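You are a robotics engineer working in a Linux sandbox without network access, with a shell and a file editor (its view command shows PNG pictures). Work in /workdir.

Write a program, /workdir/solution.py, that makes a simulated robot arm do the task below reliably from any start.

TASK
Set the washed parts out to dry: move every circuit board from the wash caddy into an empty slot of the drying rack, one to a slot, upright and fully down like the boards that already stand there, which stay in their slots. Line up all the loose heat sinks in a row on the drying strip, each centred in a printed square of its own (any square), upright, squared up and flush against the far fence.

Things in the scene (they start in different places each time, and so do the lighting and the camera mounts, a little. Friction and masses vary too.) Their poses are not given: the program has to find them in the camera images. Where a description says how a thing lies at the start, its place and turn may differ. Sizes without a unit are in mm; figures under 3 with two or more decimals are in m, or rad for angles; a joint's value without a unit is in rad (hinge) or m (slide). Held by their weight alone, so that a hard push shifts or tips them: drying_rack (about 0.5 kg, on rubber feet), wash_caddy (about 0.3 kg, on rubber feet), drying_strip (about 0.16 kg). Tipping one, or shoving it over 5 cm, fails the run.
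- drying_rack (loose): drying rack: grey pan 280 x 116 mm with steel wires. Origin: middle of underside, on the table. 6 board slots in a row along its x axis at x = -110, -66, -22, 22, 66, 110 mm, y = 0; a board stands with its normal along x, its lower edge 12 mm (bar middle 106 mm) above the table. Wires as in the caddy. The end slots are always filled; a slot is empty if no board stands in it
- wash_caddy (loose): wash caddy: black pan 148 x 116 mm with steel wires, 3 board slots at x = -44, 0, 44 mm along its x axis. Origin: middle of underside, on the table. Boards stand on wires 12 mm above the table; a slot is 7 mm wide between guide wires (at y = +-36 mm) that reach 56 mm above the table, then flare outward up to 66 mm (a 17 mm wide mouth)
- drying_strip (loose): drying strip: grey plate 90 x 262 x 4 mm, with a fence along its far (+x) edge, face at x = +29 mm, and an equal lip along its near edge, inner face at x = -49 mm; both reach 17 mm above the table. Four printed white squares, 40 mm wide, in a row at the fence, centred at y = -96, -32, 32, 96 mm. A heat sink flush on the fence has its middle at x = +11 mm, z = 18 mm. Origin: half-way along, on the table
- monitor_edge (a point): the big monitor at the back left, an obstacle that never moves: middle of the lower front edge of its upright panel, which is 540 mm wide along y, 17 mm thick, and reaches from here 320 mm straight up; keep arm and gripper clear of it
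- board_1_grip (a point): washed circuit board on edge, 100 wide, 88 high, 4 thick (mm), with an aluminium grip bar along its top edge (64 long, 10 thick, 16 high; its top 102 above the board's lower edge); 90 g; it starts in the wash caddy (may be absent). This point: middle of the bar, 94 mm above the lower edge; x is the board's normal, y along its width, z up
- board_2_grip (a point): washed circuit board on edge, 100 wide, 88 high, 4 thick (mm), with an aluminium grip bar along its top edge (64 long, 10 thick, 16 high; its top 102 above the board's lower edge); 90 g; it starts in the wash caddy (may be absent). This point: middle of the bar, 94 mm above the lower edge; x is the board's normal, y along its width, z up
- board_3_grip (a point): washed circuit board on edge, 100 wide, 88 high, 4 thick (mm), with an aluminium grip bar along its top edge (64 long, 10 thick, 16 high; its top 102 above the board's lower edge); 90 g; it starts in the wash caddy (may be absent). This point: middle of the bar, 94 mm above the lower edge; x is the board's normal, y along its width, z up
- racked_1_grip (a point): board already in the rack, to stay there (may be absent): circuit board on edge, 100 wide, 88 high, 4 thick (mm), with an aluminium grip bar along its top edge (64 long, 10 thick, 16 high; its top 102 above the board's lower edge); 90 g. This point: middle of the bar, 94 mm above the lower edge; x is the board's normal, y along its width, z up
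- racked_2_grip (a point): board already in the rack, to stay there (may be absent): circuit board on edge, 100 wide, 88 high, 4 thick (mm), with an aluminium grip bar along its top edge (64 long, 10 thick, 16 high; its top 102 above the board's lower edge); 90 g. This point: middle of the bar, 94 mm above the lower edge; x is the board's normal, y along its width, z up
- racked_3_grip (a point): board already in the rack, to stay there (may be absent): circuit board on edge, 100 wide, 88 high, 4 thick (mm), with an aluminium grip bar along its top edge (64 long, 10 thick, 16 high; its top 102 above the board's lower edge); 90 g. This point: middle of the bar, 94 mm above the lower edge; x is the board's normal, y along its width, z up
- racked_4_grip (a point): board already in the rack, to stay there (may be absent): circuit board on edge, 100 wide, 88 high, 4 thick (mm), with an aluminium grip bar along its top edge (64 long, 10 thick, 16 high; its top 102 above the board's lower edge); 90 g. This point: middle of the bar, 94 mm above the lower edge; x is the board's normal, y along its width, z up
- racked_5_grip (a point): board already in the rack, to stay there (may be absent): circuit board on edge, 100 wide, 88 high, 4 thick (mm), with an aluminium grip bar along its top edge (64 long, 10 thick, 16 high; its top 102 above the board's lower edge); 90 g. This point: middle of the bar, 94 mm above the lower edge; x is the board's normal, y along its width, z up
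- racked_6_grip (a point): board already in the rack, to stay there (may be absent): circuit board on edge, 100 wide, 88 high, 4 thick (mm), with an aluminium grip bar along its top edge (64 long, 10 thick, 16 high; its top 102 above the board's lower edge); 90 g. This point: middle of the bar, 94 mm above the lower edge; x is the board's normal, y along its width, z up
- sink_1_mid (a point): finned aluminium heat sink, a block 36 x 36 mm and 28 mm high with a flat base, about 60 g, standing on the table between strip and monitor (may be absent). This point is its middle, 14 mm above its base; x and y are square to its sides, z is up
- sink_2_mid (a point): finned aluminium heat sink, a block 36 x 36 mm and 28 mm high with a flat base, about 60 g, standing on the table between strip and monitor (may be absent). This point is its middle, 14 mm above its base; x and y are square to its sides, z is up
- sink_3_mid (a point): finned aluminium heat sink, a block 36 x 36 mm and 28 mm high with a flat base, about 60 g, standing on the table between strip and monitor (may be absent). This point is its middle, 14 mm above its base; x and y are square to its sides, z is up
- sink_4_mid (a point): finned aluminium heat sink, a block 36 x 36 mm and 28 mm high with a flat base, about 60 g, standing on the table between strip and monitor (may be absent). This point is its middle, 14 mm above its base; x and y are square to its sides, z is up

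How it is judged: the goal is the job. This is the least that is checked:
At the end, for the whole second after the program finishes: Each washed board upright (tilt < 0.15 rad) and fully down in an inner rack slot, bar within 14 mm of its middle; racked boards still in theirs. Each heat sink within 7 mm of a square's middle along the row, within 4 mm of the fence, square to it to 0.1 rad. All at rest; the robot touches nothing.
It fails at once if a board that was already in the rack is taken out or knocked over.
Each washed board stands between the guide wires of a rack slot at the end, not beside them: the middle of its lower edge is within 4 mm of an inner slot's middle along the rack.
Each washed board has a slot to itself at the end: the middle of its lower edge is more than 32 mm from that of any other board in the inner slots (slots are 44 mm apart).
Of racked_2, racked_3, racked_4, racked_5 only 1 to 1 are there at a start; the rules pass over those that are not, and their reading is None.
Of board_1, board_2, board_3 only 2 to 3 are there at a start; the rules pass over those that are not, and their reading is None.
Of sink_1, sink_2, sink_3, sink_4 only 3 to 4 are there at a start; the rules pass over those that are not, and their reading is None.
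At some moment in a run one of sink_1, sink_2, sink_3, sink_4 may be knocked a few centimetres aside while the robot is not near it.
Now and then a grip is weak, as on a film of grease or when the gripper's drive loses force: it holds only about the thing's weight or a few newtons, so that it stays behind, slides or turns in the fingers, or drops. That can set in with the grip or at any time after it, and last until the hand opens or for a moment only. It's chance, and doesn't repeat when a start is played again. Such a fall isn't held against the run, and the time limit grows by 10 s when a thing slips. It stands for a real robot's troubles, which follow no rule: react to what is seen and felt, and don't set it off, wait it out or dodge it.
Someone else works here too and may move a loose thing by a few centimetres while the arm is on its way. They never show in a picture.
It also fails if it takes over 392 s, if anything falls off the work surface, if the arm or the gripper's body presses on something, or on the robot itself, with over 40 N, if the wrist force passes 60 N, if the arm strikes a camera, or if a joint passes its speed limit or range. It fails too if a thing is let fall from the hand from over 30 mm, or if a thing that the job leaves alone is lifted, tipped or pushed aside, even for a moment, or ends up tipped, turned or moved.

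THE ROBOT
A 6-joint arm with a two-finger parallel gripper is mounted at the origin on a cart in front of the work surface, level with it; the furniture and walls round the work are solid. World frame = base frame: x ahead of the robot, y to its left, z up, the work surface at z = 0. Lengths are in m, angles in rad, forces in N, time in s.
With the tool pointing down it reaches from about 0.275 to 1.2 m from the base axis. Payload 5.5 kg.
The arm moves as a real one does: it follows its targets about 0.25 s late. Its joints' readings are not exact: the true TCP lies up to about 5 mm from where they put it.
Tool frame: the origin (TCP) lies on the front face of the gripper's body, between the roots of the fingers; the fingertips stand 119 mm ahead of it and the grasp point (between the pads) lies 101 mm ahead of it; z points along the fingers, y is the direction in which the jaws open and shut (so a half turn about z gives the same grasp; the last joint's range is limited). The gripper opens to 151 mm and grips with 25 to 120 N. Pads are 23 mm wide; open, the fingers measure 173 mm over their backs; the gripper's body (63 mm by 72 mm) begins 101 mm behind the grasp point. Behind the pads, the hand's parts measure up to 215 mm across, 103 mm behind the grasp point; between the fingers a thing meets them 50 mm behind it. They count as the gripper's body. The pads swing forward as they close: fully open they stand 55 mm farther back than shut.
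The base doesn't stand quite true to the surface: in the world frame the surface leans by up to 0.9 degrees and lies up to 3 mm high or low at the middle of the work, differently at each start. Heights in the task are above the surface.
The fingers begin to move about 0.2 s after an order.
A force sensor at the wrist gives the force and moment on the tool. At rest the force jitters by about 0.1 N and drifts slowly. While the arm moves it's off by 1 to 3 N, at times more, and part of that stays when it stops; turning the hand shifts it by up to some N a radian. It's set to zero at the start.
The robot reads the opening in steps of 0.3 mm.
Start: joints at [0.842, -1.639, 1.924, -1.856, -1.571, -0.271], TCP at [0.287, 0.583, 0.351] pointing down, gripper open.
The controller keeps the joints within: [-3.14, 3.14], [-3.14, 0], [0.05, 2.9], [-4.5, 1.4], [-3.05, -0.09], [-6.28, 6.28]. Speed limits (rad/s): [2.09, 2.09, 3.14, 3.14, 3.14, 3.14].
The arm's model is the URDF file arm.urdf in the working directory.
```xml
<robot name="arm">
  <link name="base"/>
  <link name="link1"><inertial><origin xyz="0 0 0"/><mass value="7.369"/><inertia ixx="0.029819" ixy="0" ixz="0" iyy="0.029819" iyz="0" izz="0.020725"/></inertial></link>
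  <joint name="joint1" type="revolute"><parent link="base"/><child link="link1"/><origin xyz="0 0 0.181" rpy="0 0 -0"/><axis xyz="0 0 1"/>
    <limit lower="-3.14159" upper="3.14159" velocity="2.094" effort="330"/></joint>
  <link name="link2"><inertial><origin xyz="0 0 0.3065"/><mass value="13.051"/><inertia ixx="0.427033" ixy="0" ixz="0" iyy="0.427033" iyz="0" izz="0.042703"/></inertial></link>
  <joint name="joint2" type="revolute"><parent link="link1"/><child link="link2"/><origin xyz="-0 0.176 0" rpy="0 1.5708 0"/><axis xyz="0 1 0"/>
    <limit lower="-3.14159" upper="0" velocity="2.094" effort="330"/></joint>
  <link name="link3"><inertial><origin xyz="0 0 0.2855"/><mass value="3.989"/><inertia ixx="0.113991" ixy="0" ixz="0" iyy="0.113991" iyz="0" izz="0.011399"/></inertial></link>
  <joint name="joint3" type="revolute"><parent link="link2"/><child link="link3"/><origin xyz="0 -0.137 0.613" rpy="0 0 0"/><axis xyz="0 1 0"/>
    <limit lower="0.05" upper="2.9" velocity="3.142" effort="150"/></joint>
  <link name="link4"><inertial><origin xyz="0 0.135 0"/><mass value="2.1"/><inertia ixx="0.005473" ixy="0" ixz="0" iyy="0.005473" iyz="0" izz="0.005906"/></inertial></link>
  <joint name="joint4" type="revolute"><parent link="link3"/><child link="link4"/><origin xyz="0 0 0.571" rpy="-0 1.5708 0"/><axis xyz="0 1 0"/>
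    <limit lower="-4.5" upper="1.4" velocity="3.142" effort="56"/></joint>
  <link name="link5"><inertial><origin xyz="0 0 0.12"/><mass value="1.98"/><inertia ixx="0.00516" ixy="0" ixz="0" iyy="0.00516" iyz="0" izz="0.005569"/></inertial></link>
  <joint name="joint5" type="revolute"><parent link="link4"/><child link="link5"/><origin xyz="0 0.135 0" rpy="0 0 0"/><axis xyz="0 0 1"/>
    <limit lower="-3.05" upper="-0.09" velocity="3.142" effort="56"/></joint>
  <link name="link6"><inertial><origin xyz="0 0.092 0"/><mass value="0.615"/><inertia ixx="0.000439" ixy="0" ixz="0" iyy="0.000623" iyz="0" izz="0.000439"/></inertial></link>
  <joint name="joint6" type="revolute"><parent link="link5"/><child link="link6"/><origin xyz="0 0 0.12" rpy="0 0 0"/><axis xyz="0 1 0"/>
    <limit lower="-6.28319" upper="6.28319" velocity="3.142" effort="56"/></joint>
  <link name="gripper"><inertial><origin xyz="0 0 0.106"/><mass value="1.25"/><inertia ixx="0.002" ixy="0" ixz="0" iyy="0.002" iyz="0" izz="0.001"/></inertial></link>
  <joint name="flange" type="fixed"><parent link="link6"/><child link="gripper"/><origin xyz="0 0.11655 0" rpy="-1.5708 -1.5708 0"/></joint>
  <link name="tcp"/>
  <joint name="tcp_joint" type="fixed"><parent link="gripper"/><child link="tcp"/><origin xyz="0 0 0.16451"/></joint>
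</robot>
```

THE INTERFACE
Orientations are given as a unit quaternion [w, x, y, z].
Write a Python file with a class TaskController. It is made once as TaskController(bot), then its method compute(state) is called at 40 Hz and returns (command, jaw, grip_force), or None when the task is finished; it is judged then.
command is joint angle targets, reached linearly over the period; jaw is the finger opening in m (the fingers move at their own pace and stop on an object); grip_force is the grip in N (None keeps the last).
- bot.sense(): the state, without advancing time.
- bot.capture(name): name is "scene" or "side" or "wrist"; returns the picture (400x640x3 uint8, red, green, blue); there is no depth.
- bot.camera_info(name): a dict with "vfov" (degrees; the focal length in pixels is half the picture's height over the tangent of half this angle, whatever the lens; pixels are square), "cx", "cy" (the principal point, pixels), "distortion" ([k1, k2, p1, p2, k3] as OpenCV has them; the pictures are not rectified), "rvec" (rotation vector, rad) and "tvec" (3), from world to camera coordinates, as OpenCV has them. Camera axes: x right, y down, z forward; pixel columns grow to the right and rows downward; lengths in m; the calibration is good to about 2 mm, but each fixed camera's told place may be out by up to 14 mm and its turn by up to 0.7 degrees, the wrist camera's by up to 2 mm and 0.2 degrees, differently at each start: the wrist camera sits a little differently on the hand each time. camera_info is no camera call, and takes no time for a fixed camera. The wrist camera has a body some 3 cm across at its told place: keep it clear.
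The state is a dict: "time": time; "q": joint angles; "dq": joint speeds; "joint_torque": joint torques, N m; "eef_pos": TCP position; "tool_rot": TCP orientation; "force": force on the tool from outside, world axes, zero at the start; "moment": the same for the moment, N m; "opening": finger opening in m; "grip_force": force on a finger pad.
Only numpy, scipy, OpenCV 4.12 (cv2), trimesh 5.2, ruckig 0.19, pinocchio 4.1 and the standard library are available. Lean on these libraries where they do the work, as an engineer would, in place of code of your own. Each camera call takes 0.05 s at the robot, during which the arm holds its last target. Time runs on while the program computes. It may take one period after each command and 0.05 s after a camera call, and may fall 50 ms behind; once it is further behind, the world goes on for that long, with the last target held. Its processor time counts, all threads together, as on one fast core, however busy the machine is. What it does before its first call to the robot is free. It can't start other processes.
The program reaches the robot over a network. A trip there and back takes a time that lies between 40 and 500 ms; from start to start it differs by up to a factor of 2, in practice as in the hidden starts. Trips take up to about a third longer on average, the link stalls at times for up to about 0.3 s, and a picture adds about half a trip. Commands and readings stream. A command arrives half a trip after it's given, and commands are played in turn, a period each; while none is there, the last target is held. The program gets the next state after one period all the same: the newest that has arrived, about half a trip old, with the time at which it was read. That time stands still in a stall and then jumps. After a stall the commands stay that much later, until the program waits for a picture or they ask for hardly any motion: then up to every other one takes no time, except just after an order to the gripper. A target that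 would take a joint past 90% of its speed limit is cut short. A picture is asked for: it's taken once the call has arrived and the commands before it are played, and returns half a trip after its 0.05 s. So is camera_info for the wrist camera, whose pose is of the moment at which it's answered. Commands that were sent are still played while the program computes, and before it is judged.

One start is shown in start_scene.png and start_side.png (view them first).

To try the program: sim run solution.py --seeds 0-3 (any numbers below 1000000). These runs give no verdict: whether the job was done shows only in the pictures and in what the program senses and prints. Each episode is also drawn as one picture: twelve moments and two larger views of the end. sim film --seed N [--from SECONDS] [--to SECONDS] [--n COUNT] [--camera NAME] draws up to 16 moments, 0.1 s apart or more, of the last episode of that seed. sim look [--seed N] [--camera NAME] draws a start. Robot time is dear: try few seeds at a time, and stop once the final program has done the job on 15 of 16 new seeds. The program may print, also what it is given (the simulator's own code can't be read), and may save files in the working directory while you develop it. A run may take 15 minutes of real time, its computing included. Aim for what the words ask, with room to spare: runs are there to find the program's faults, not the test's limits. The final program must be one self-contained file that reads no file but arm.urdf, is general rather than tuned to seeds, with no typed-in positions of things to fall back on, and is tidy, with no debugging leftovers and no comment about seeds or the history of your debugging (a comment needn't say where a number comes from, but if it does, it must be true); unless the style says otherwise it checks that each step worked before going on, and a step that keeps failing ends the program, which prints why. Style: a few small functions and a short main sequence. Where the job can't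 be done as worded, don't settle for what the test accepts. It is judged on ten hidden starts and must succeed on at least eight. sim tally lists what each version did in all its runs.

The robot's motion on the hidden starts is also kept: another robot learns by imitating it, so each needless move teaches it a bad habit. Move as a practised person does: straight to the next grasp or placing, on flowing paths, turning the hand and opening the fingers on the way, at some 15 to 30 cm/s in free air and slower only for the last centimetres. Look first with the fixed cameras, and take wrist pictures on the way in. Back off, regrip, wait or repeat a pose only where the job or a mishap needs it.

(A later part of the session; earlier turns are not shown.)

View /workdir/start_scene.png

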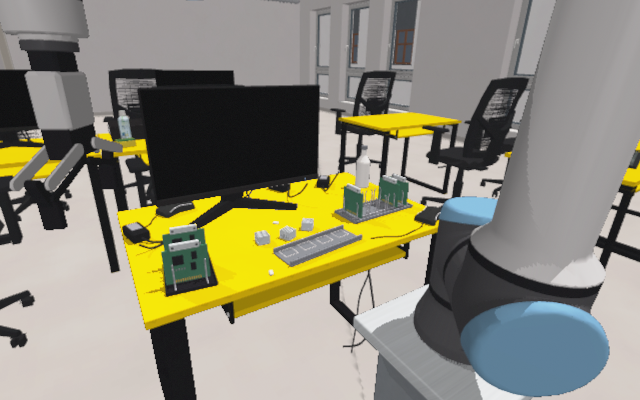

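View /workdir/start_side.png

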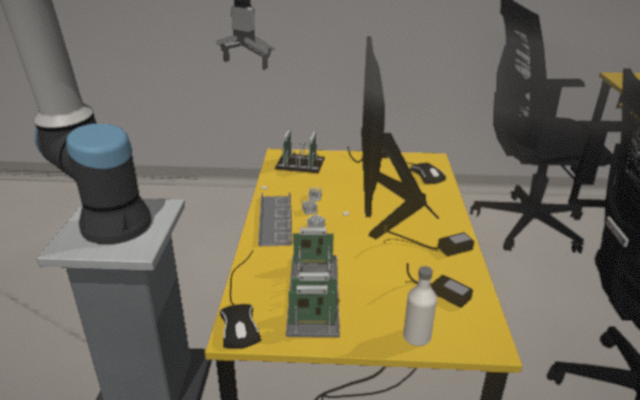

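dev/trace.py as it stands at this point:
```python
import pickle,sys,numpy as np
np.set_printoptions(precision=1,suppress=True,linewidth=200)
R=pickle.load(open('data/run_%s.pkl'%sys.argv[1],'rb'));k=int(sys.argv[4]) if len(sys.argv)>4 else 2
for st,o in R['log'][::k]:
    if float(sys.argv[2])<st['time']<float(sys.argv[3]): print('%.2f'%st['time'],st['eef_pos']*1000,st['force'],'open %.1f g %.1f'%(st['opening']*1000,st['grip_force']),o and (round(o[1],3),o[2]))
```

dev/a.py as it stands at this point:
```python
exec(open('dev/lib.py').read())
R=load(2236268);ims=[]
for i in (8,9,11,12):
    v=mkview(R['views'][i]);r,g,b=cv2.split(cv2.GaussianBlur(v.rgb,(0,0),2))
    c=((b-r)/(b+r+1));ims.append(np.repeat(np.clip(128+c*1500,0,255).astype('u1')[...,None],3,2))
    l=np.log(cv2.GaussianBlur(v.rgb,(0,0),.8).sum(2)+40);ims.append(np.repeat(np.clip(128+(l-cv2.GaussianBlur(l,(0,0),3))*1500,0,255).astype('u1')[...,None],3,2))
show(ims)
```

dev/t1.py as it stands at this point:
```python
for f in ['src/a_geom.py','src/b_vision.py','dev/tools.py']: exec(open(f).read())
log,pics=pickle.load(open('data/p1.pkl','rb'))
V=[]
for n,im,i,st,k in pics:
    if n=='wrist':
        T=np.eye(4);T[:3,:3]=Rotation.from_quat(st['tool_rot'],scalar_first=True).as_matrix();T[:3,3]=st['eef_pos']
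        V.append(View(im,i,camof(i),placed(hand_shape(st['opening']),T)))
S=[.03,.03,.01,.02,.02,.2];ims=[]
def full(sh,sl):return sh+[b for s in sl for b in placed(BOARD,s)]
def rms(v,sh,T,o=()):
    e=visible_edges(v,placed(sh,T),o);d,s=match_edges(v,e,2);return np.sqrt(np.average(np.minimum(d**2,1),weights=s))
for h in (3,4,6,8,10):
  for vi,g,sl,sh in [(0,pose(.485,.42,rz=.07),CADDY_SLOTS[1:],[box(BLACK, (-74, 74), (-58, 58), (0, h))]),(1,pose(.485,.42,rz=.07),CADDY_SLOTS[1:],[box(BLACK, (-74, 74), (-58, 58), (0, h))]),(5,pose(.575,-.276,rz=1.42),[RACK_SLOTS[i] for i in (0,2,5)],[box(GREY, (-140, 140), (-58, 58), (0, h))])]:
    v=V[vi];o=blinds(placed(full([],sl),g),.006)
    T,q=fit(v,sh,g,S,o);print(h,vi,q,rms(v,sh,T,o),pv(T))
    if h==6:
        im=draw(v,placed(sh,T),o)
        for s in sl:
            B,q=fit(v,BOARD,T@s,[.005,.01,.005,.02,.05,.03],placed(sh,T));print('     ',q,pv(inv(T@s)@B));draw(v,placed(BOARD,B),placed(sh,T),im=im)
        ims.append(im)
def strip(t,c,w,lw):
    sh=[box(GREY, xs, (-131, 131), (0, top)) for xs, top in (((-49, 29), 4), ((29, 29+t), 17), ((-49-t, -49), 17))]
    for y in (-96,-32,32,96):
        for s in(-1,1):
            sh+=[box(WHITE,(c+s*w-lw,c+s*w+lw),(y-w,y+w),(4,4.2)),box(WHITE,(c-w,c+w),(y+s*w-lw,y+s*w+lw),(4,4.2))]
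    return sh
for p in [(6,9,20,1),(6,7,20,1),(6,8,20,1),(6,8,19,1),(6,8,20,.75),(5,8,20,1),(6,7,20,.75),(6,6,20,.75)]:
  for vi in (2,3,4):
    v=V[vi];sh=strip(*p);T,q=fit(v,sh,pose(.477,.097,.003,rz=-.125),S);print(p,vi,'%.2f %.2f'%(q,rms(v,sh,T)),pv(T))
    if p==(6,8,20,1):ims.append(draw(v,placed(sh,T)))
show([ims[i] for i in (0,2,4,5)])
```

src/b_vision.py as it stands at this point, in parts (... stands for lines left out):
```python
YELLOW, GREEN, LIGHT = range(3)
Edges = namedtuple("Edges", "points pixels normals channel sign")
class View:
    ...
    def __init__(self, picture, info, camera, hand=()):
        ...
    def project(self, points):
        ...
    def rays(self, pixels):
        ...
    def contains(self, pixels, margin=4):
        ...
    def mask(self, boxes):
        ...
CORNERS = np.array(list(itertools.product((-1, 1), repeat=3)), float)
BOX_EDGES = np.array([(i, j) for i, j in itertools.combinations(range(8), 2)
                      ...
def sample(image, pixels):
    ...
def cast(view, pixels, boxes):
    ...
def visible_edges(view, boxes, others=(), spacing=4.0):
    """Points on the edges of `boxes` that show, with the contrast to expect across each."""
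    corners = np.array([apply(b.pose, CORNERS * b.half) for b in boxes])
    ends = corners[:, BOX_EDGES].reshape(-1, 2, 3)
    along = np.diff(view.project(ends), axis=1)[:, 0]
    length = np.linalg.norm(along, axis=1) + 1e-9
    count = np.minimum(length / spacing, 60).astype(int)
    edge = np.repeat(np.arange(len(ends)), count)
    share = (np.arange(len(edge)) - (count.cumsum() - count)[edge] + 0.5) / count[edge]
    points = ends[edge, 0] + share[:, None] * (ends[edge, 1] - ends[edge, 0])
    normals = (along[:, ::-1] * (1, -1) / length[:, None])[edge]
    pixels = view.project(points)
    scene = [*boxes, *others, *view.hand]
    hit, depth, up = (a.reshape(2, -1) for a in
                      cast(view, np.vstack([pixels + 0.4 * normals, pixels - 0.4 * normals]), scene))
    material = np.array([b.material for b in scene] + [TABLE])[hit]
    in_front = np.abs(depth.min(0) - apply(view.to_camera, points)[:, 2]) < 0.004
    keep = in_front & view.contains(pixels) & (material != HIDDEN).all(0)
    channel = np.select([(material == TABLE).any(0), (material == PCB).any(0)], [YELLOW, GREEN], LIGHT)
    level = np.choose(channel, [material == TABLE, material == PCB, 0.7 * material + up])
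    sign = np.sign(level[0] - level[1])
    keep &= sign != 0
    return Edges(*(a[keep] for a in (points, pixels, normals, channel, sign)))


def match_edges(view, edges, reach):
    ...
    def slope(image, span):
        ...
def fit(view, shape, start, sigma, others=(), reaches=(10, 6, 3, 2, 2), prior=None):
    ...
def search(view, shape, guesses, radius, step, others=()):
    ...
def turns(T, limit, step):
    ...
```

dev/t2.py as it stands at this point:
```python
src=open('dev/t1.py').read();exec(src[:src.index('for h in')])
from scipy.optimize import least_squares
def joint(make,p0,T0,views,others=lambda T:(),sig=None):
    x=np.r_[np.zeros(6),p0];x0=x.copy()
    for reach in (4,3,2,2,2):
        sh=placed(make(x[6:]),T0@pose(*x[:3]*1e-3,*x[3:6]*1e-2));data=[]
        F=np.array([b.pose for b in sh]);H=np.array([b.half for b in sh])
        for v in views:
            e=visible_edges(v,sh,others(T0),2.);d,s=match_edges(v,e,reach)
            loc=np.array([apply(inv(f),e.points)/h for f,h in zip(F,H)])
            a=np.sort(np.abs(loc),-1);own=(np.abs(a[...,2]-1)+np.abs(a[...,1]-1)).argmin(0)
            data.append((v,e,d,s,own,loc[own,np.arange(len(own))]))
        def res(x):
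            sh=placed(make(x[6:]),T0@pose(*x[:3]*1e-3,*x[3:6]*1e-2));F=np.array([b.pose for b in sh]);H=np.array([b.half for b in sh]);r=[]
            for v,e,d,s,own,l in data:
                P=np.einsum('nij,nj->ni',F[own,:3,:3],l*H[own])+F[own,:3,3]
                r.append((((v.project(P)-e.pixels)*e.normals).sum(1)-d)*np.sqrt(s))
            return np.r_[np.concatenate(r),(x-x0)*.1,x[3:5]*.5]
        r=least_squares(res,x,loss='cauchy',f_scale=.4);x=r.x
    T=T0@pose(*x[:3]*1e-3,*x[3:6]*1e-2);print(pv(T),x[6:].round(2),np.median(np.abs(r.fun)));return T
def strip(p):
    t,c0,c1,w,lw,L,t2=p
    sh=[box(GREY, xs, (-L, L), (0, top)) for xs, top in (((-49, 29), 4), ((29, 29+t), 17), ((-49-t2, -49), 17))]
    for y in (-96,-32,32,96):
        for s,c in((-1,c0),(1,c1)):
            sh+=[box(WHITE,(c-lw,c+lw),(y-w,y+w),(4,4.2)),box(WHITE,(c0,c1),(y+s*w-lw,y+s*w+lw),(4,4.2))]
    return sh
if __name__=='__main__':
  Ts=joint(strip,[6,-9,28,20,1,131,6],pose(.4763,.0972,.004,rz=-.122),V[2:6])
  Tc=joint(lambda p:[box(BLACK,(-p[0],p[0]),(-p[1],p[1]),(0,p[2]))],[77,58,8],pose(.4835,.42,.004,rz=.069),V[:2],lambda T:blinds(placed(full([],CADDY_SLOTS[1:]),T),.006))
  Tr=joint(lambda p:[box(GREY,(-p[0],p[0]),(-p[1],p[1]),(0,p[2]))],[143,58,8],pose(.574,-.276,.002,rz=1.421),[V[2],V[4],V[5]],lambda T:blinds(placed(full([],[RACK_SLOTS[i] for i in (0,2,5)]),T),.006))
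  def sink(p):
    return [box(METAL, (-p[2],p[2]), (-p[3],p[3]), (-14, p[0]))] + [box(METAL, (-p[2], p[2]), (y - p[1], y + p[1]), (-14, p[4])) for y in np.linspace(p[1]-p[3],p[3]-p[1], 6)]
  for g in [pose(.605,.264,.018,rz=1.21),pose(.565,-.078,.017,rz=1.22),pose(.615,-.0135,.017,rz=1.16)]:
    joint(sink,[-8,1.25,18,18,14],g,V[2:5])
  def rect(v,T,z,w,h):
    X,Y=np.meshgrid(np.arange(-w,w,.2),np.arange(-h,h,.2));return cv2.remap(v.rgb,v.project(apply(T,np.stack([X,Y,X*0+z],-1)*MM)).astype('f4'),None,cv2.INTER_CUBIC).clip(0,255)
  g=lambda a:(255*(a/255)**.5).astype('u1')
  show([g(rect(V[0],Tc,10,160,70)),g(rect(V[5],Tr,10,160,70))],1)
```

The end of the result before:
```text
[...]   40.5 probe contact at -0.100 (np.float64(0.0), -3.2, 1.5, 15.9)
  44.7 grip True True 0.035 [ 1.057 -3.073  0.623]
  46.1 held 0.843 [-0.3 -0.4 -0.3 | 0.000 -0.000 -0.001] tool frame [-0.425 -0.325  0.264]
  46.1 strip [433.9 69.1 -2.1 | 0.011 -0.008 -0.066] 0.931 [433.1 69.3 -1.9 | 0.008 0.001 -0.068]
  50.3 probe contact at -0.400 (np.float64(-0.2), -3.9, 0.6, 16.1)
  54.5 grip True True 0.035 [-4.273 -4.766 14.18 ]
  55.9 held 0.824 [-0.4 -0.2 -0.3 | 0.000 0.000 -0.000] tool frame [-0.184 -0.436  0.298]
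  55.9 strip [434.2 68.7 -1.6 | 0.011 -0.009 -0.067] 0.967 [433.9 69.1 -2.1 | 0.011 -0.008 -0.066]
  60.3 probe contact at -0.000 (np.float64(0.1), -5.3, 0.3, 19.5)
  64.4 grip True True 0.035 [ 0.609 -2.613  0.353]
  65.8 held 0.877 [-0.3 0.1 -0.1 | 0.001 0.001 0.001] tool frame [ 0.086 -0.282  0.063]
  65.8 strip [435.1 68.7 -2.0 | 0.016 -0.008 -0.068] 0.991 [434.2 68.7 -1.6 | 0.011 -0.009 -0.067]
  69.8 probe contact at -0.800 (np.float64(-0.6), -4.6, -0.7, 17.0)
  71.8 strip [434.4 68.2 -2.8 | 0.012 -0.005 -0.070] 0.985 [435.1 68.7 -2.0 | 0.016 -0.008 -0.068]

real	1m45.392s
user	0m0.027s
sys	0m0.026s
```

```bash
cd /workdir; python dev/trace.py 2238023 5.3 8.5 3; echo; python dev/trace.py 2238264 36.6 40 3; sim film --seed 2 --from 9 --to 11.3 --n 8 --camera wrist;  sim film --seed 1 --from 67 --to 70.5 --n 8 --camera wrist; sim film --seed 4 --from 5.5 --to 10.3 --n 12 --camera wrist; sim film --seed 3 --from 37 --to 42 --n 12 --camera wrist
```

```text
5.34 [483.8 309.4 209.7] [3.  2.3 0.2] open 26.1 g 0.0 (0.0, 25.0)
5.42 [483.8 309.4 209.6] [3.2 2.7 0.3] open 25.4 g 0.0 (0.0, 25.0)
5.49 [483.8 309.4 209.6] [3.2 2.5 0.3] open 14.3 g 0.0 (0.0, 25.0)
5.56 [483.9 309.4 209.8] [2.6 2.5 3.2] open 8.5 g 27.1 (0.0, 25.0)
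5.64 [484.  309.4 209.8] [2.5 2.5 2.8] open 8.5 g 27.0 (0.0, 25.0)
5.71 [483.9 309.4 209.8] [2.5 2.5 2.8] open 8.5 g 27.0 (0.0, 25.0)
5.79 [483.9 309.4 209.8] [2.4 2.4 2.8] open 8.5 g 27.0 (0.0, 25.0)
5.86 [484.  309.4 209.8] [2.4 2.4 2.7] open 8.5 g 27.0 (0.0, 25.0)
5.92 [483.9 309.4 209.8] [2.5 2.4 2.5] open 8.5 g 27.0 (0.0, 25.0)
6.01 [483.8 309.4 210. ] [ 3.   2.4 -1.5] open 9.5 g 11.4 (0.0, 25.0)
6.09 [483.7 309.3 211.7] [ 3.2  2.6 -1.8] open 9.5 g 10.2 (0.0, 25.0)
6.15 [483.7 309.3 214.5] [ 3.1  2.4 -2.3] open 9.5 g 9.2 (0.0, 25.0)
6.24 [483.8 309.4 222.1] [ 2.7  2.5 -1.5] open 9.5 g 7.2 (0.0, 25.0)
6.32 [483.9 309.4 231.3] [ 2.6  2.1 -1.5] open 9.3 g 7.0 (0.0, 25.0)
6.39 [484.1 309.4 242.8] [ 3.4  2.1 -0.9] open 1.0 g 0.0 (0.0, 25.0)
6.47 [484.3 309.5 256.7] [ 2.5  1.6 -1.7] open 0.0 g 0.0 (0.0, 25.0)
6.53 [484.4 309.5 270.7] [ 3.7  2.8 -1.3] open 0.0 g 0.0 (0.0, 25.0)
6.61 [484.7 308.9 287.8] [ 2.9  3.2 -0.3] open 0.0 g 0.0 (0.0, 25.0)
7.01 [486.8 290.9 327.5] [ 3.3  2.3 -0.1] open 0.0 g 0.0 (0.0, 25.0)
7.08 [486.7 291.1 327.3] [3.  2.3 0. ] open 0.0 g 0.0 (0.0, 25.0)
7.16 [486.7 291.2 327.1] [3.2 2.4 0. ] open 0.0 g 0.0 (0.0, 25.0)
7.23 [486.7 291.3 327. ] [ 3.3  2.4 -0. ] open 0.0 g 0.0 (0.0, 25.0)
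7.31 [486.7 291.3 327.1] [3.6 2.4 0.1] open 0.0 g 0.0 (0.0, 25.0)
7.38 [486.6 291.3 327.6] [ 3.   2.4 -0.4] open -0.0 g 0.0 (0.0, 25.0)
7.45 [486.6 291.3 328.9] [ 2.9  2.4 -0.6] open -0.0 g 0.0 (0.0, 25.0)
7.53 [486.6 291.3 331.6] [ 3.4  2.5 -0.3] open 0.0 g 0.0 (0.0, 25.0)
7.61 [486.7 291.3 335.2] [3.4 2.3 0.3] open 0.0 g 0.0 (0.0, 25.0)
7.68 [486.7 291.3 339.5] [4.  2.1 0.3] open 0.0 g 0.0 (0.0, 25.0)
7.76 [486.7 291.3 344.3] [4.1 1.1 0. ] open 0.0 g 0.0 (0.0, 25.0)
7.83 [486.7 291.3 349.2] [ 4.1  1.7 -0.7] open 0.0 g 0.0 (0.0, 25.0)
7.91 [486.7 291.4 354.1] [3.9 2.5 0.1] open 0.0 g 0.0 (0.0, 25.0)
7.98 [486.7 291.4 359.1] [ 3.5  2.1 -0.4] open 0.0 g 0.0 (0.0, 25.0)
8.06 [486.7 291.4 364.1] [ 4.1  0.6 -0. ] open 0.0 g 0.0 (0.0, 25.0)
8.12 [486.8 291.4 368.3] [ 3.7  0.3 -0.3] open 0.0 g 0.0 (0.0, 25.0)
8.21 [486.8 291.4 373.1] [ 4.1 -0.   0.1] open 0.0 g 0.0 (0.0, 25.0)
8.28 [486.8 291.4 376.4] [3.6 0.7 0.7] open 0.0 g 0.0 (0.0, 25.0)
8.35 [486.8 291.4 378.4] [3.4 0.8 0.2] open 0.0 g 0.0 (0.0, 25.0)
8.43 [486.7 291.4 379.6] [2.8 0.4 0.1] open 0.0 g 0.0 None

36.64 [443.2 401.6 208.7] [-0.9 -1.2  0. ] open 26.1 g 0.0 (0.0, 25.0)
36.73 [443.2 401.6 208.8] [-2.  -1.1 -0.3] open 14.3 g 0.1 (0.0, 25.0)
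36.80 [443.3 401.7 208.9] [-1.7 -1.5  3.1] open 8.5 g 26.8 (0.0, 25.0)
36.88 [443.3 401.7 208.9] [-1.6 -1.5  2.6] open 8.5 g 26.8 (0.0, 25.0)
36.96 [443.3 401.7 208.9] [-1.5 -1.5  2.5] open 8.5 g 26.8 (0.0, 25.0)
37.03 [443.2 401.7 208.9] [-1.3 -1.1  0.3] open 9.5 g 7.4 (0.0, 25.0)
37.10 [443.2 401.7 208.8] [-1.1 -1.   0.4] open 9.8 g 4.2 (0.0, 25.0)
37.17 [443.2 401.6 208.9] [-1.  -0.9 -0.7] open 9.8 g 4.1 (0.0, 25.0)
37.25 [443.1 401.6 209.9] [-1.  -1.  -1.1] open 9.8 g 4.0 (0.0, 25.0)
37.33 [443.1 401.6 212.8] [-0.5 -1.1 -1.2] open 9.8 g 3.6 (0.0, 25.0)
37.39 [443.1 401.6 217.4] [-0.2 -1.4 -1.1] open 9.8 g 3.2 (0.0, 25.0)
37.48 [443.2 401.6 226.1] [ 0.1 -2.  -1.1] open 9.8 g 2.6 (0.0, 25.0)
37.54 [443.3 401.7 235.3] [-0.7 -1.3 -0.5] open 3.3 g 0.0 (0.0, 25.0)
37.63 [443.5 401.8 251. ] [-0.1 -1.6 -0.8] open 0.0 g 0.0 (0.0, 25.0)
37.70 [443.7 401.9 264.4] [-0.3 -1.6 -1.1] open 0.0 g 0.0 (0.0, 25.0)
37.78 [444.  401.6 283. ] [-0.2 -1.1  0.8] open -0.0 g 0.0 (0.0, 25.0)
37.85 [444.4 400.  297.8] [-1.2 -0.4  0.7] open 0.0 g 0.0 (0.0, 25.0)
38.33 [445.8 391.2 320.1] [-0.8 -1.6 -0.5] open -0.0 g 0.0 (0.0, 25.0)
38.41 [445.8 391.2 320. ] [-0.8 -1.3 -0.2] open -0.0 g 0.0 (0.0, 25.0)
38.48 [445.8 391.3 319.9] [-0.6 -1.5 -0.2] open -0.0 g 0.0 (0.0, 25.0)
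38.56 [445.8 391.3 319.9] [-0.6 -1.7 -0.3] open -0.0 g 0.0 (0.0, 25.0)
38.62 [445.8 391.3 319.9] [-0.8 -1.6 -0.1] open 0.0 g 0.0 (0.0, 25.0)
38.70 [445.8 391.3 320.1] [-0.5 -1.4 -0.4] open -0.0 g 0.0 (0.0, 25.0)
38.78 [445.7 391.3 321. ] [-1.5 -1.  -0.4] open -0.0 g 0.0 (0.0, 25.0)
38.85 [445.7 391.3 322.7] [-0.8 -1.5 -0.7] open 0.0 g 0.0 (0.0, 25.0)
38.92 [445.7 391.3 325.6] [-2.1 -1.5 -0.9] open 0.0 g 0.0 (0.0, 25.0)
38.99 [445.8 391.3 329. ] [-1.3 -1.5 -0.2] open 0.0 g 0.0 (0.0, 25.0)
39.08 [445.8 391.3 334. ] [-0.7 -0.9  0.3] open 0.0 g 0.0 (0.0, 25.0)
39.16 [445.8 391.3 339.4] [-1.2 -2.1  0.2] open 0.0 g 0.0 (0.0, 25.0)
39.22 [445.8 391.3 343.2] [-0.4 -0.6 -0.2] open 0.0 g 0.0 (0.0, 25.0)
39.29 [445.8 391.3 348.1] [-0.7 -0.7 -0.8] open 0.0 g 0.0 (0.0, 25.0)
39.38 [445.8 391.3 353.5] [-1.9 -0.4  0.2] open 0.0 g 0.0 (0.0, 25.0)
39.45 [445.8 391.3 358.4] [-1.1 -1.5 -0.8] open 0.0 g 0.0 (0.0, 25.0)
39.52 [445.8 391.3 363.3] [-1.8 -0.9  0. ] open 0.0 g 0.0 (0.0, 25.0)
39.60 [445.8 391.3 368.1] [-1.4 -0.4 -1. ] open 0.0 g 0.0 (0.0, 25.0)
39.67 [445.8 391.3 372.4] [-1.5 -0.1  0.2] open 0.0 g 0.0 (0.0, 25.0)
39.74 [445.9 391.3 375.5] [-2.1 -0.3  0. ] open 0.0 g 0.0 (0.0, 25.0)
39.83 [445.8 391.3 378.4] [-1.6 -0.5 -0.4] open 0.0 g 0.0 None
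picture: /workdir/pics/part_0_2.png
picture: /workdir/pics/part_1_1.png
picture: /workdir/pics/part_2_4.png
picture: /workdir/pics/part_3_3.png
```

View /workdir/pics/part_0_2.png

View /workdir/pics/part_1_1.png

View /workdir/pics/part_2_4.png

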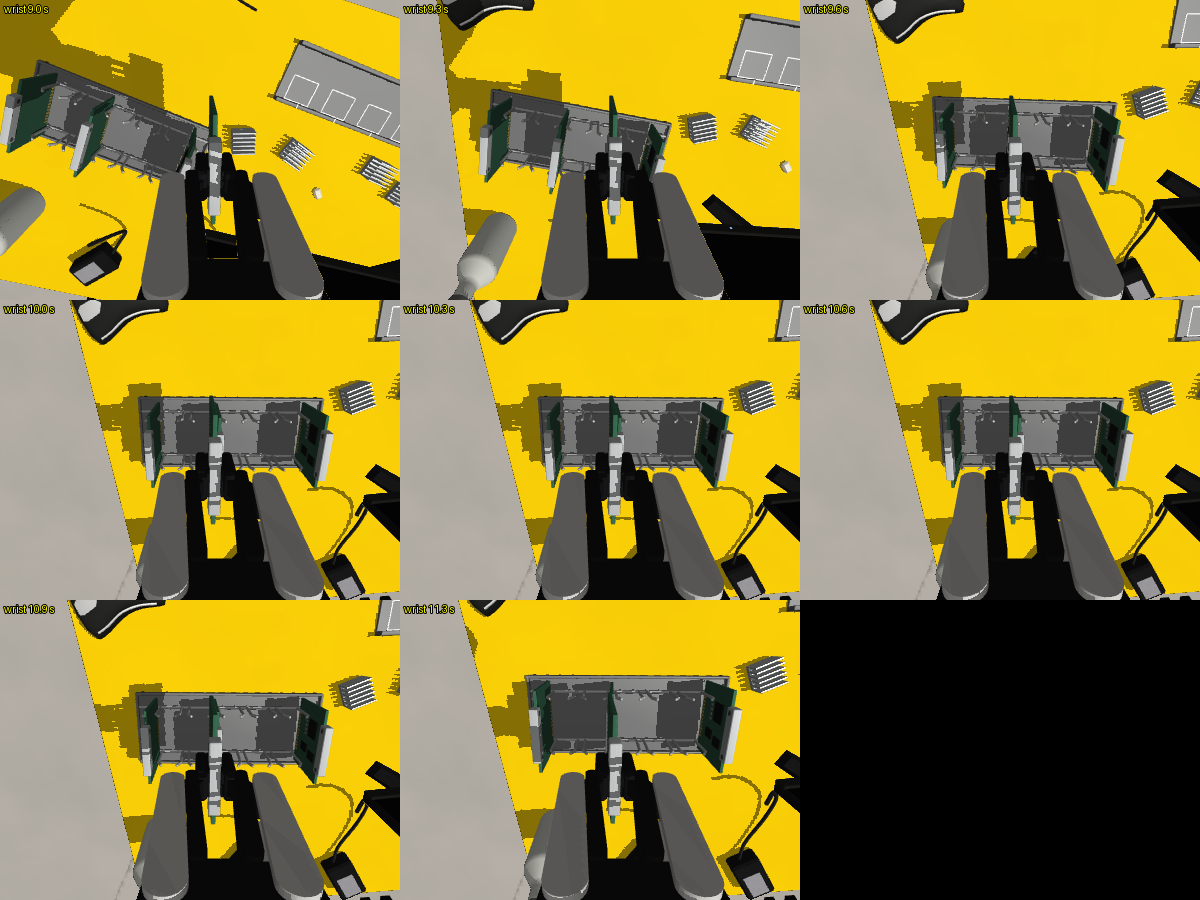

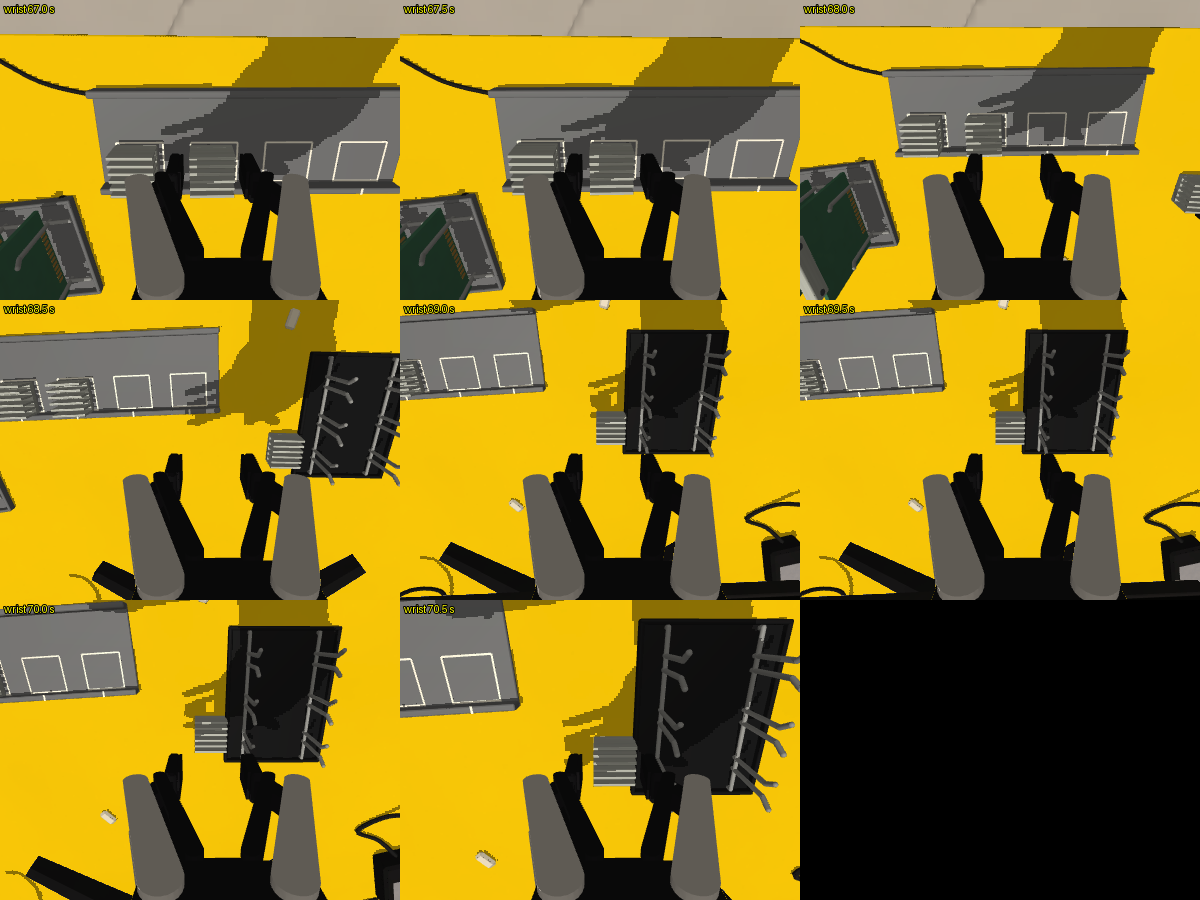

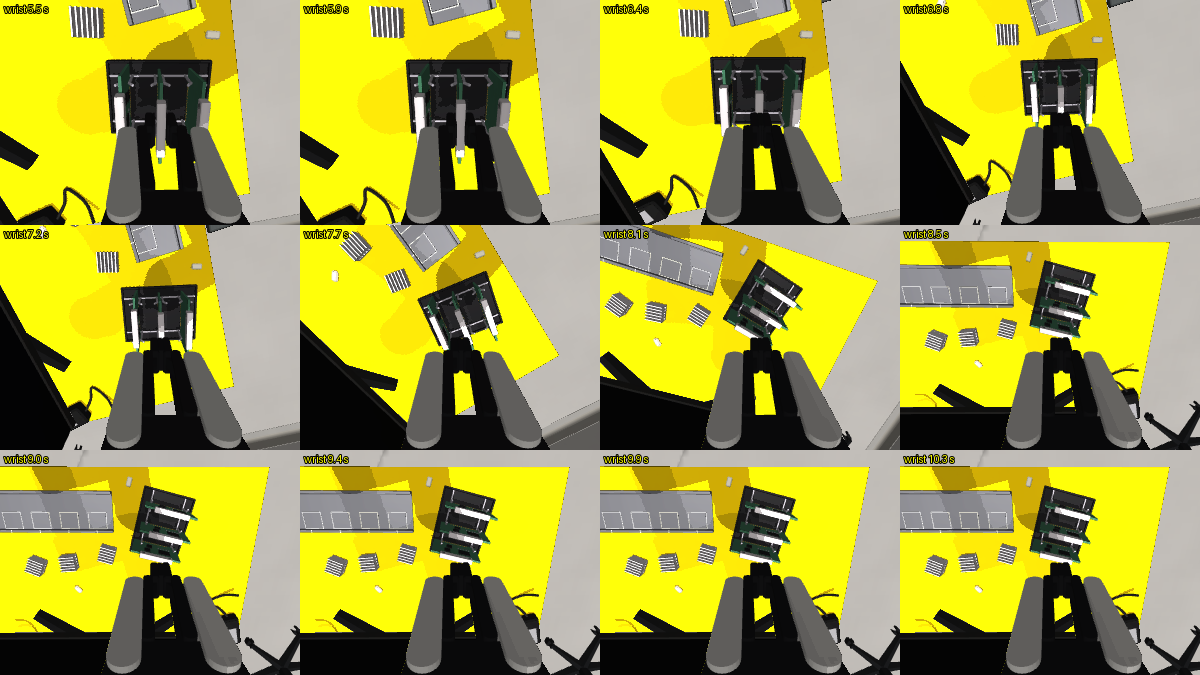

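```bash
cd /workdir; cat > dev/a.py <<'E'
exec(open('dev/lib.py').read())
ims=[]
for tag,seq in ((2238653,'crcr'),(2238264,'crcr')):
    R=load(tag);V=[mkview(r) for r in R['views']];w=World(V[0],V[1])
    for i,c in enumerate(seq):
        h=w.caddy if c=='c' else w.rack;v=V[2+i];w.see_holder(v,h)
        im=draw(v,placed(h.pan,h.pose),blinds(boards_at(h.boards.values()),.0015),k=3);draw(v,boards_at(h.boards.values()),placed(h.pan,h.pose),k=3,im=im);ims.append(im[220:950,650:1750] if c=='r' else im[220:950,650:1350])
show(ims[:6])
E
python dev/a.py
```

View /workdir/data/v.png

```text
  slots [0.82, 0.11, 0.9]
  slots [0.81, 0.1, 0.87]
caddy [461.6 342.6 3.6 | 0.002 0.000 -0.104] 0.911 [470.3 350.5 0.0 | 0.000 0.000 -0.100] {0: '[-1.4 -2.3 -4.9 | 0.002 -0.003 0.002]', 2: '[-0.5 -0.2 -4.7 | 0.004 -0.001 -0.001]'}
  slots [0.87, 0.76, 0.07, 0.01, 0.19, 0.79]
  slots [0.93, 0.94, 0.08, 0.05, 0.17, 0.92]
rack [580.4 -271.5 -4.9 | 0.004 -0.003 1.500] 0.933 [593.2 -260.5 0.0 | 0.000 0.000 1.500] {0: '[0.6 3.6 -1.0 | 0.003 0.009 -0.005]', 1: '[0.3 -0.2 -0.7 | 0.001 -0.002 -0.001]', 5: '[1.3 -1.1 -2.4 | -0.003 -0.011 0.010]'}
  slots [0.97, 0.08, 0.16]
  slots [0.92, 0.06, 0.16]
caddy [461.3 342.5 4.3 | 0.013 0.003 -0.104] 0.867 [461.6 342.6 3.6 | 0.002 0.000 -0.104] {0: '[-0.4 -2.4 -0.3 | -0.003 -0.008 0.001]'}
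  slots [0.83, 0.85, 0.9, 0.26, 0.08, 0.72]
  slots [0.82, 0.8, 0.95, 0.18, 0.08, 0.86]
rack [581.0 -270.2 -6.2 | 0.000 -0.012 1.501] 0.952 [580.4 -271.5 -4.9 | 0.004 -0.003 1.500] {0: '[-1.3 3.0 -1.3 | -0.002 0.016 -0.003]', 1: '[-0.7 -0.5 -0.9 | 0.000 0.018 -0.004]', 2: '[4.6 1.2 -0.7 | 0.001 0.053 0.000]', 5: '[0.2 -1.3 -1.2 | -0.007 -0.023 -0.002]'}
  slots [0.76, 0.82, 0.56]
  slots [0.43, 0.82, 0.59]
caddy [488.7 400.4 1.1 | 0.001 -0.000 -0.102] 0.913 [477.4 414.5 0.0 | 0.000 0.000 -0.100] {1: '[-2.2 -1.9 0.4 | 0.001 -0.035 -0.002]', 2: '[-2.9 2.7 -0.2 | 0.001 -0.034 -0.006]'}
  slots [0.79, 0.68, 0.16, 0.04, 0.09, 0.63]
  slots [0.86, 0.69, 0.12, 0.04, 0.31, 0.87]
rack [569.4 -272.3 -1.0 | 0.000 -0.001 -1.551] 0.965 [577.3 -261.1 0.0 | 0.000 0.000 -1.550] {0: '[-0.5 -3.9 -1.6 | 0.006 0.011 0.015]', 1: '[-0.5 -3.1 -1.0 | 0.006 0.005 0.010]', 5: '[-1.2 -1.7 -0.9 | -0.002 -0.009 -0.007]'}
  slots [0.71, 0.14, 0.86]
  slots [0.73, 0.12, 0.85]
caddy [488.7 400.5 -0.6 | 0.006 0.001 -0.101] 0.930 [488.7 400.4 1.1 | 0.001 -0.000 -0.102] {0: '[-2.1 2.8 -0.3 | -0.007 -0.012 0.015]', 2: '[-2.6 2.9 0.0 | -0.001 -0.020 -0.001]'}
  slots [0.8, 0.67, 0.03, 0.23, 0.73, 0.81]
  slots [0.84, 0.71, 0.03, 0.23, 0.76, 0.81]
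rack [569.9 -272.4 -2.5 | 0.003 -0.000 -1.550] 0.960 [569.4 -272.3 -1.0 | 0.000 -0.001 -1.551] {0: '[-1.7 -3.8 -1.8 | 0.007 0.000 0.010]', 1: '[-1.6 -2.1 -1.1 | 0.001 0.003 0.007]', 4: '[-6.6 1.9 -0.4 | -0.002 -0.041 0.001]', 5: '[-0.7 -1.8 -0.2 | -0.002 -0.021 0.013]'}
```

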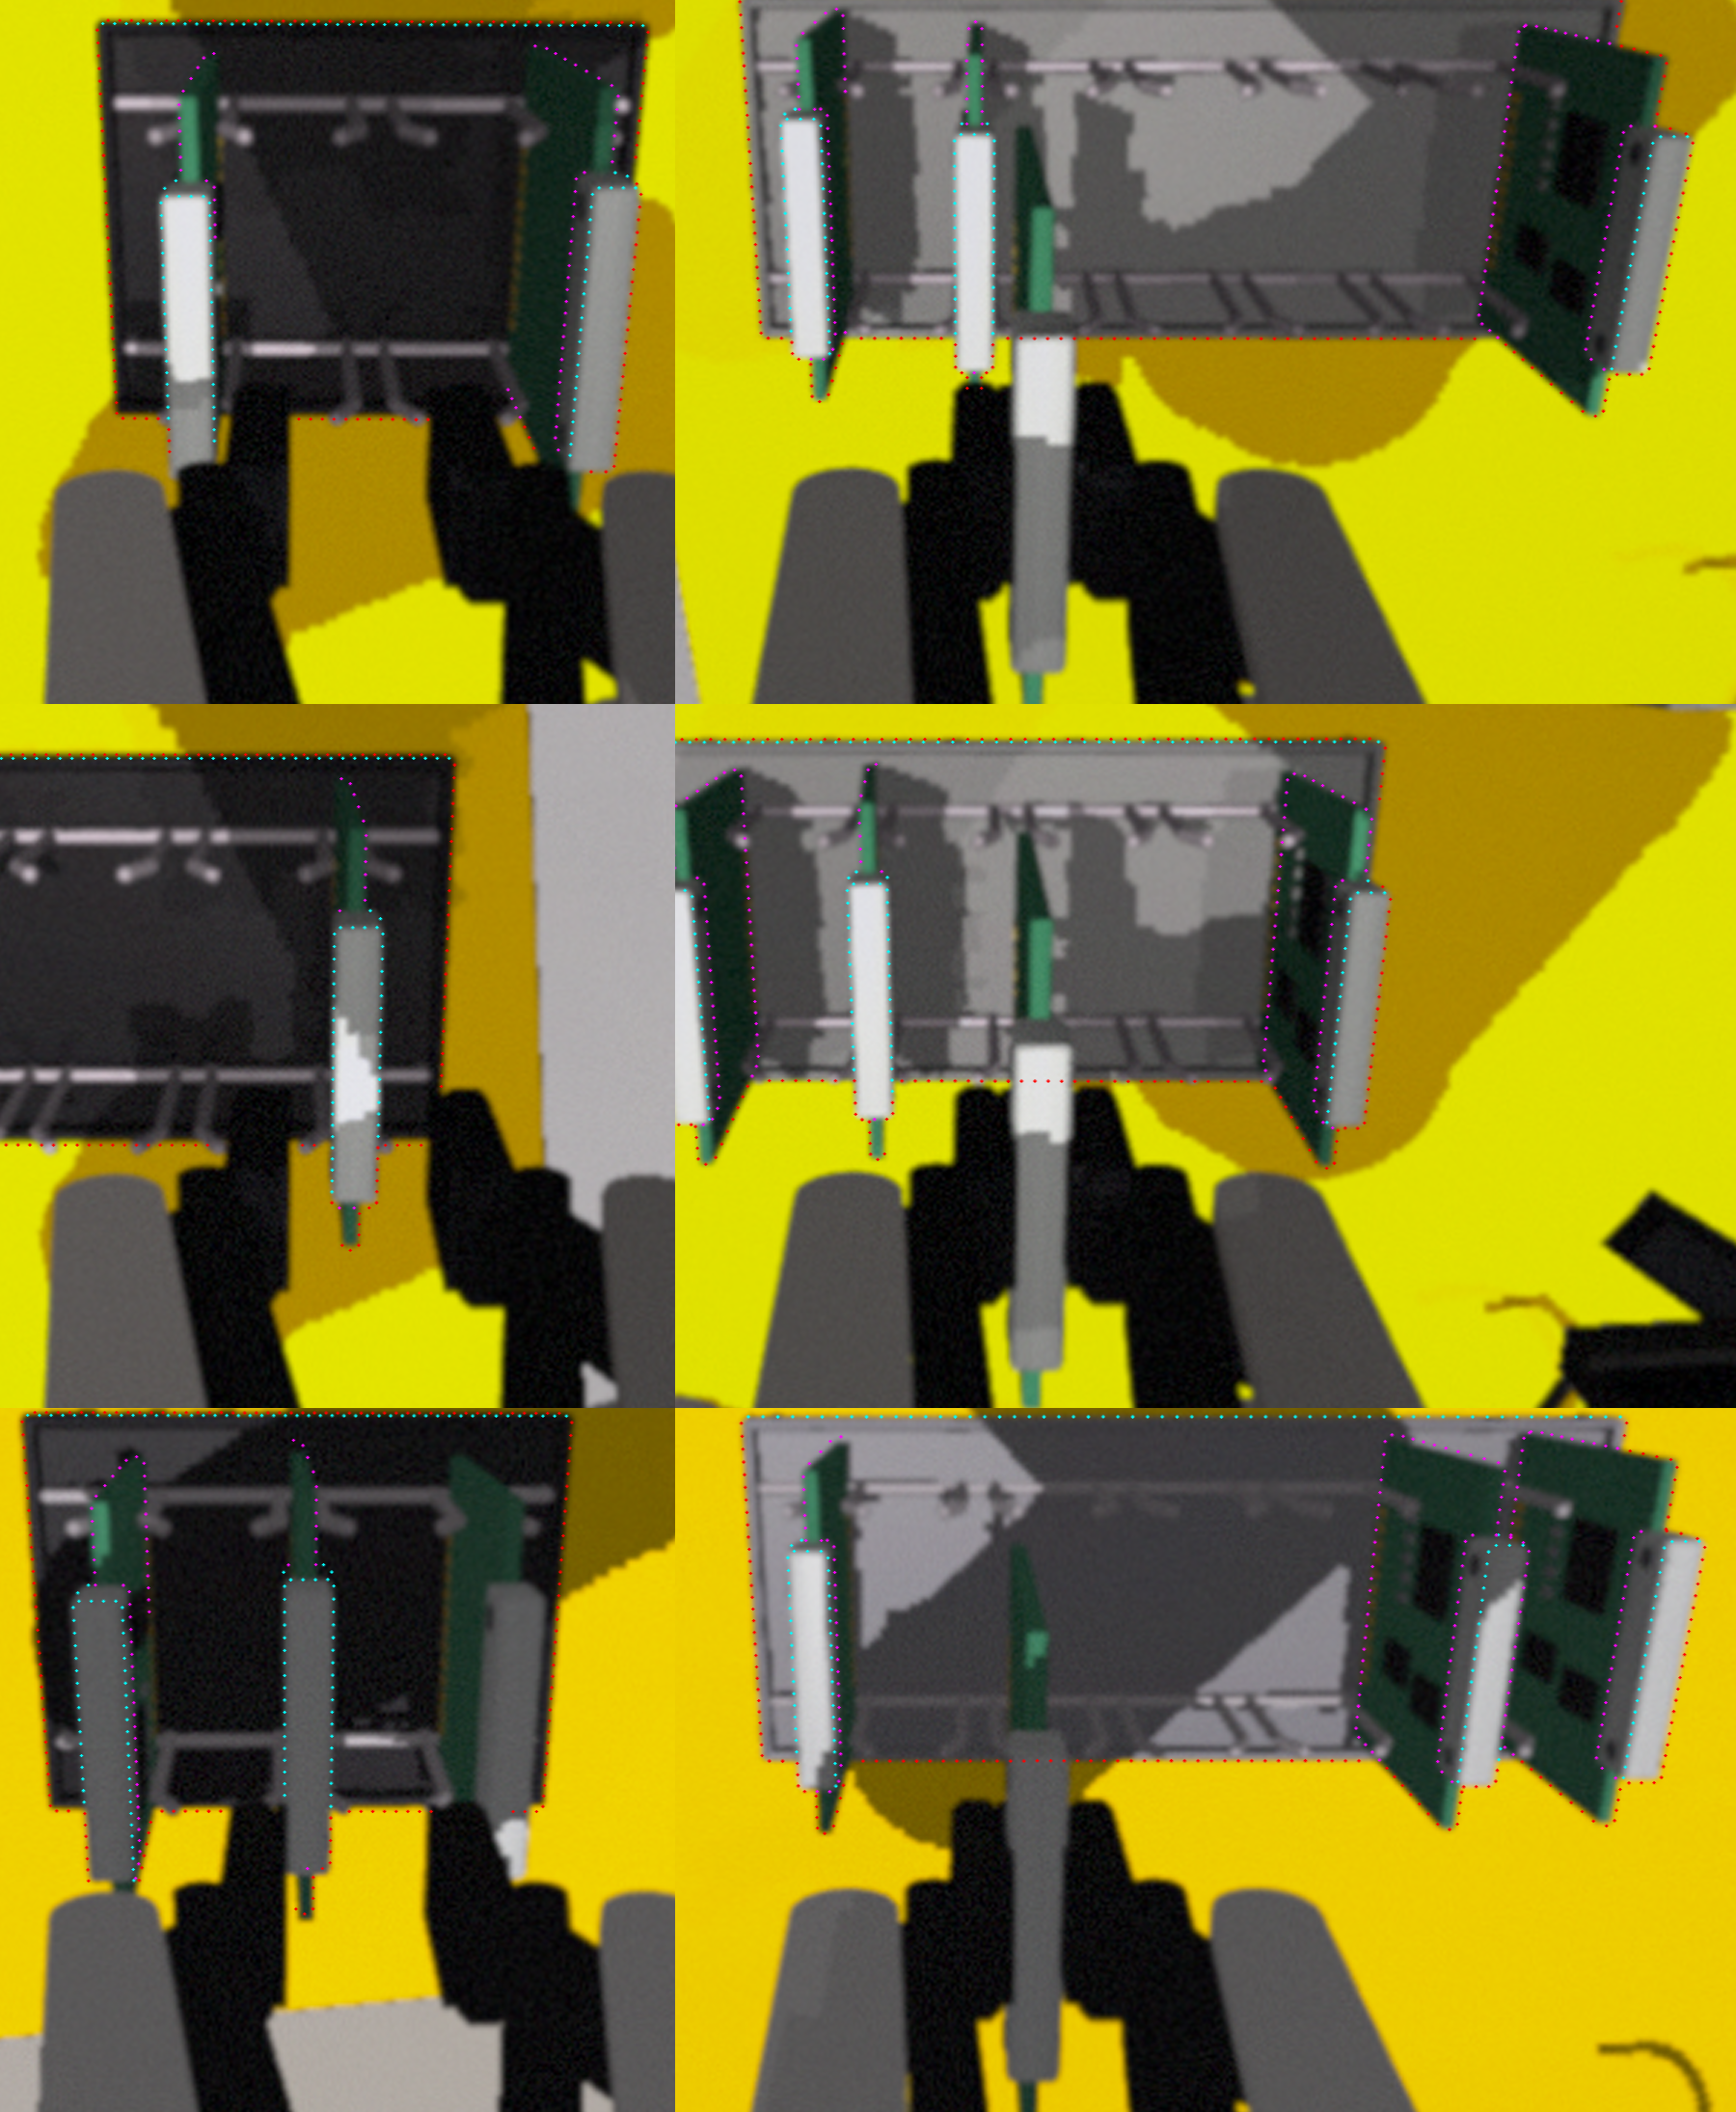

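```bash
cd /workdir; python - <<'E'
s=open('src/b_vision.py').read()
s=s.replace("""    in_front = np.abs(depth.min(0) - apply(view.to_camera, points)[:, 2]) < 0.004
""","""    own = hit == edge // len(BOX_EDGES)
    in_front = own.any(0) & (own | (depth > apply(view.to_camera, points)[:, 2] - 0.003)).all(0)
""")
open('src/b_vision.py','w').write(s)
E
cat > dev/cal.py <<'E'
exec(open('dev/lib.py').read())
from scipy.optimize import least_squares
def joint(make,p0,T0,views,others=lambda T:(),only=None):
    x=np.r_[np.zeros(6),p0,0];x0=x.copy()
    for reach in (5,3,2,2,2):
        sh=placed(make(x[6:-1]),T0@pose(*x[:3]*1e-3,*x[3:6]*1e-2));data=[]
        F=np.array([b.pose for b in sh]);H=np.array([b.half for b in sh])
        for v in views:
            e=visible_edges(v,sh,others(T0),2.)
            if only is not None:e=Edges(*(a[e.channel==only] for a in e))
            if len(e.points)<20:continue
            d,s=match_edges(v,e,reach)
            loc=np.array([apply(inv(f),e.points)/h for f,h in zip(F,H)])
            a=np.sort(np.abs(loc),-1);own=(np.abs(a[...,2]-1)+np.abs(a[...,1]-1)).argmin(0)
            data.append((v,e,d,s,own,loc[own,np.arange(len(own))]))
        def res(x):
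            sh=placed(make(x[6:-1]),T0@pose(*x[:3]*1e-3,*x[3:6]*1e-2));F=np.array([b.pose for b in sh]);H=np.array([b.half for b in sh]);r=[]
            for v,e,d,s,own,l in data:
                P=np.einsum('nij,nj->ni',F[own,:3,:3],l*H[own])+F[own,:3,3]
                r.append((((v.project(P)-e.pixels)*e.normals).sum(1)-d+x[-1]*e.sign*(e.channel==YELLOW))*np.sqrt(s))
            return np.r_[np.concatenate(r),(x-x0)*.05,x[3:5]*.3,x[-1]*BIAS]
        r=least_squares(res,x,loss='soft_l1',f_scale=.3);x=r.x
    T=T0@pose(*x[:3]*1e-3,*x[3:6]*1e-2);print(len(data),pv(T),x[6:].round(2),np.median(np.abs(r.fun)).round(3));return T
nt=note
for BIAS in (100,):
 for tag,ci,ri in ((2236268,2,3),(2238653,2,3),(2238264,2,3),(2238023,2,None)):
    R=load(tag);V=[mkview(r) for r in R['views']];note=lambda *a:None;w=World(V[0],V[1]);W=[v for v in V if v.hand]
    for h,i,L in((w.caddy,ci,75),(w.rack,ri,141)):
        if i is None:continue
        w.see_holder(V[i],h);print(tag,h.name,pv(h.pose))
        o=lambda T:blinds(boards_at(h.boards.values()),.002)
        T=joint(lambda p:[box(BLACK,(-p[0],p[0]),(-p[1],p[1]),(p[3],p[2]))],[L,58,10,0],h.pose,W[:-1] if tag==2236268 and L>100 else W,o,YELLOW)
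E
python dev/cal.py
```

```text
2236268 caddy [483.6 420.3 8.1 | 0.002 0.000 0.068]
4 [482.4 421.3 4.1 | 0.015 -0.015 0.060] [75.76 58.19  7.57 -1.11  0.  ] 0.32
2236268 rack [573.1 -276.3 2.1 | 0.002 -0.005 1.424]
6 [574.0 -275.5 4.1 | -0.003 0.022 1.415] [141.56  58.06   8.41   4.21  -0.  ] 0.388
2238653 caddy [461.6 342.6 3.6 | 0.002 0.000 -0.104]
8 [459.1 343.4 2.2 | 0.018 -0.003 -0.107] [75.92 58.22  6.45  1.78 -0.  ] 0.348
2238653 rack [580.7 -271.8 -6.0 | -0.001 -0.003 1.500]
8 [580.3 -270.8 -3.1 | -0.008 -0.000 1.499] [141.37  57.4   10.13   2.68   0.  ] 0.196
2238264 caddy [488.7 400.4 1.1 | 0.001 -0.000 -0.102]
5 [488.4 400.0 -0.7 | 0.013 -0.034 -0.104] [75.59 57.3   9.39 -1.08  0.  ] 0.2
2238264 rack [569.9 -272.5 -2.3 | 0.003 -0.001 -1.551]
2 [570.5 -271.4 -4.4 | 0.010 -0.007 -1.551] [142.4   57.94  10.11  -2.29   0.  ] 0.067
2238023 caddy [482.9 306.1 2.9 | -0.000 0.000 -0.252]
3 [482.1 304.6 3.4 | -0.004 -0.030 -0.252] [75.94 57.83  5.46  5.46  0.  ] 0.133
```

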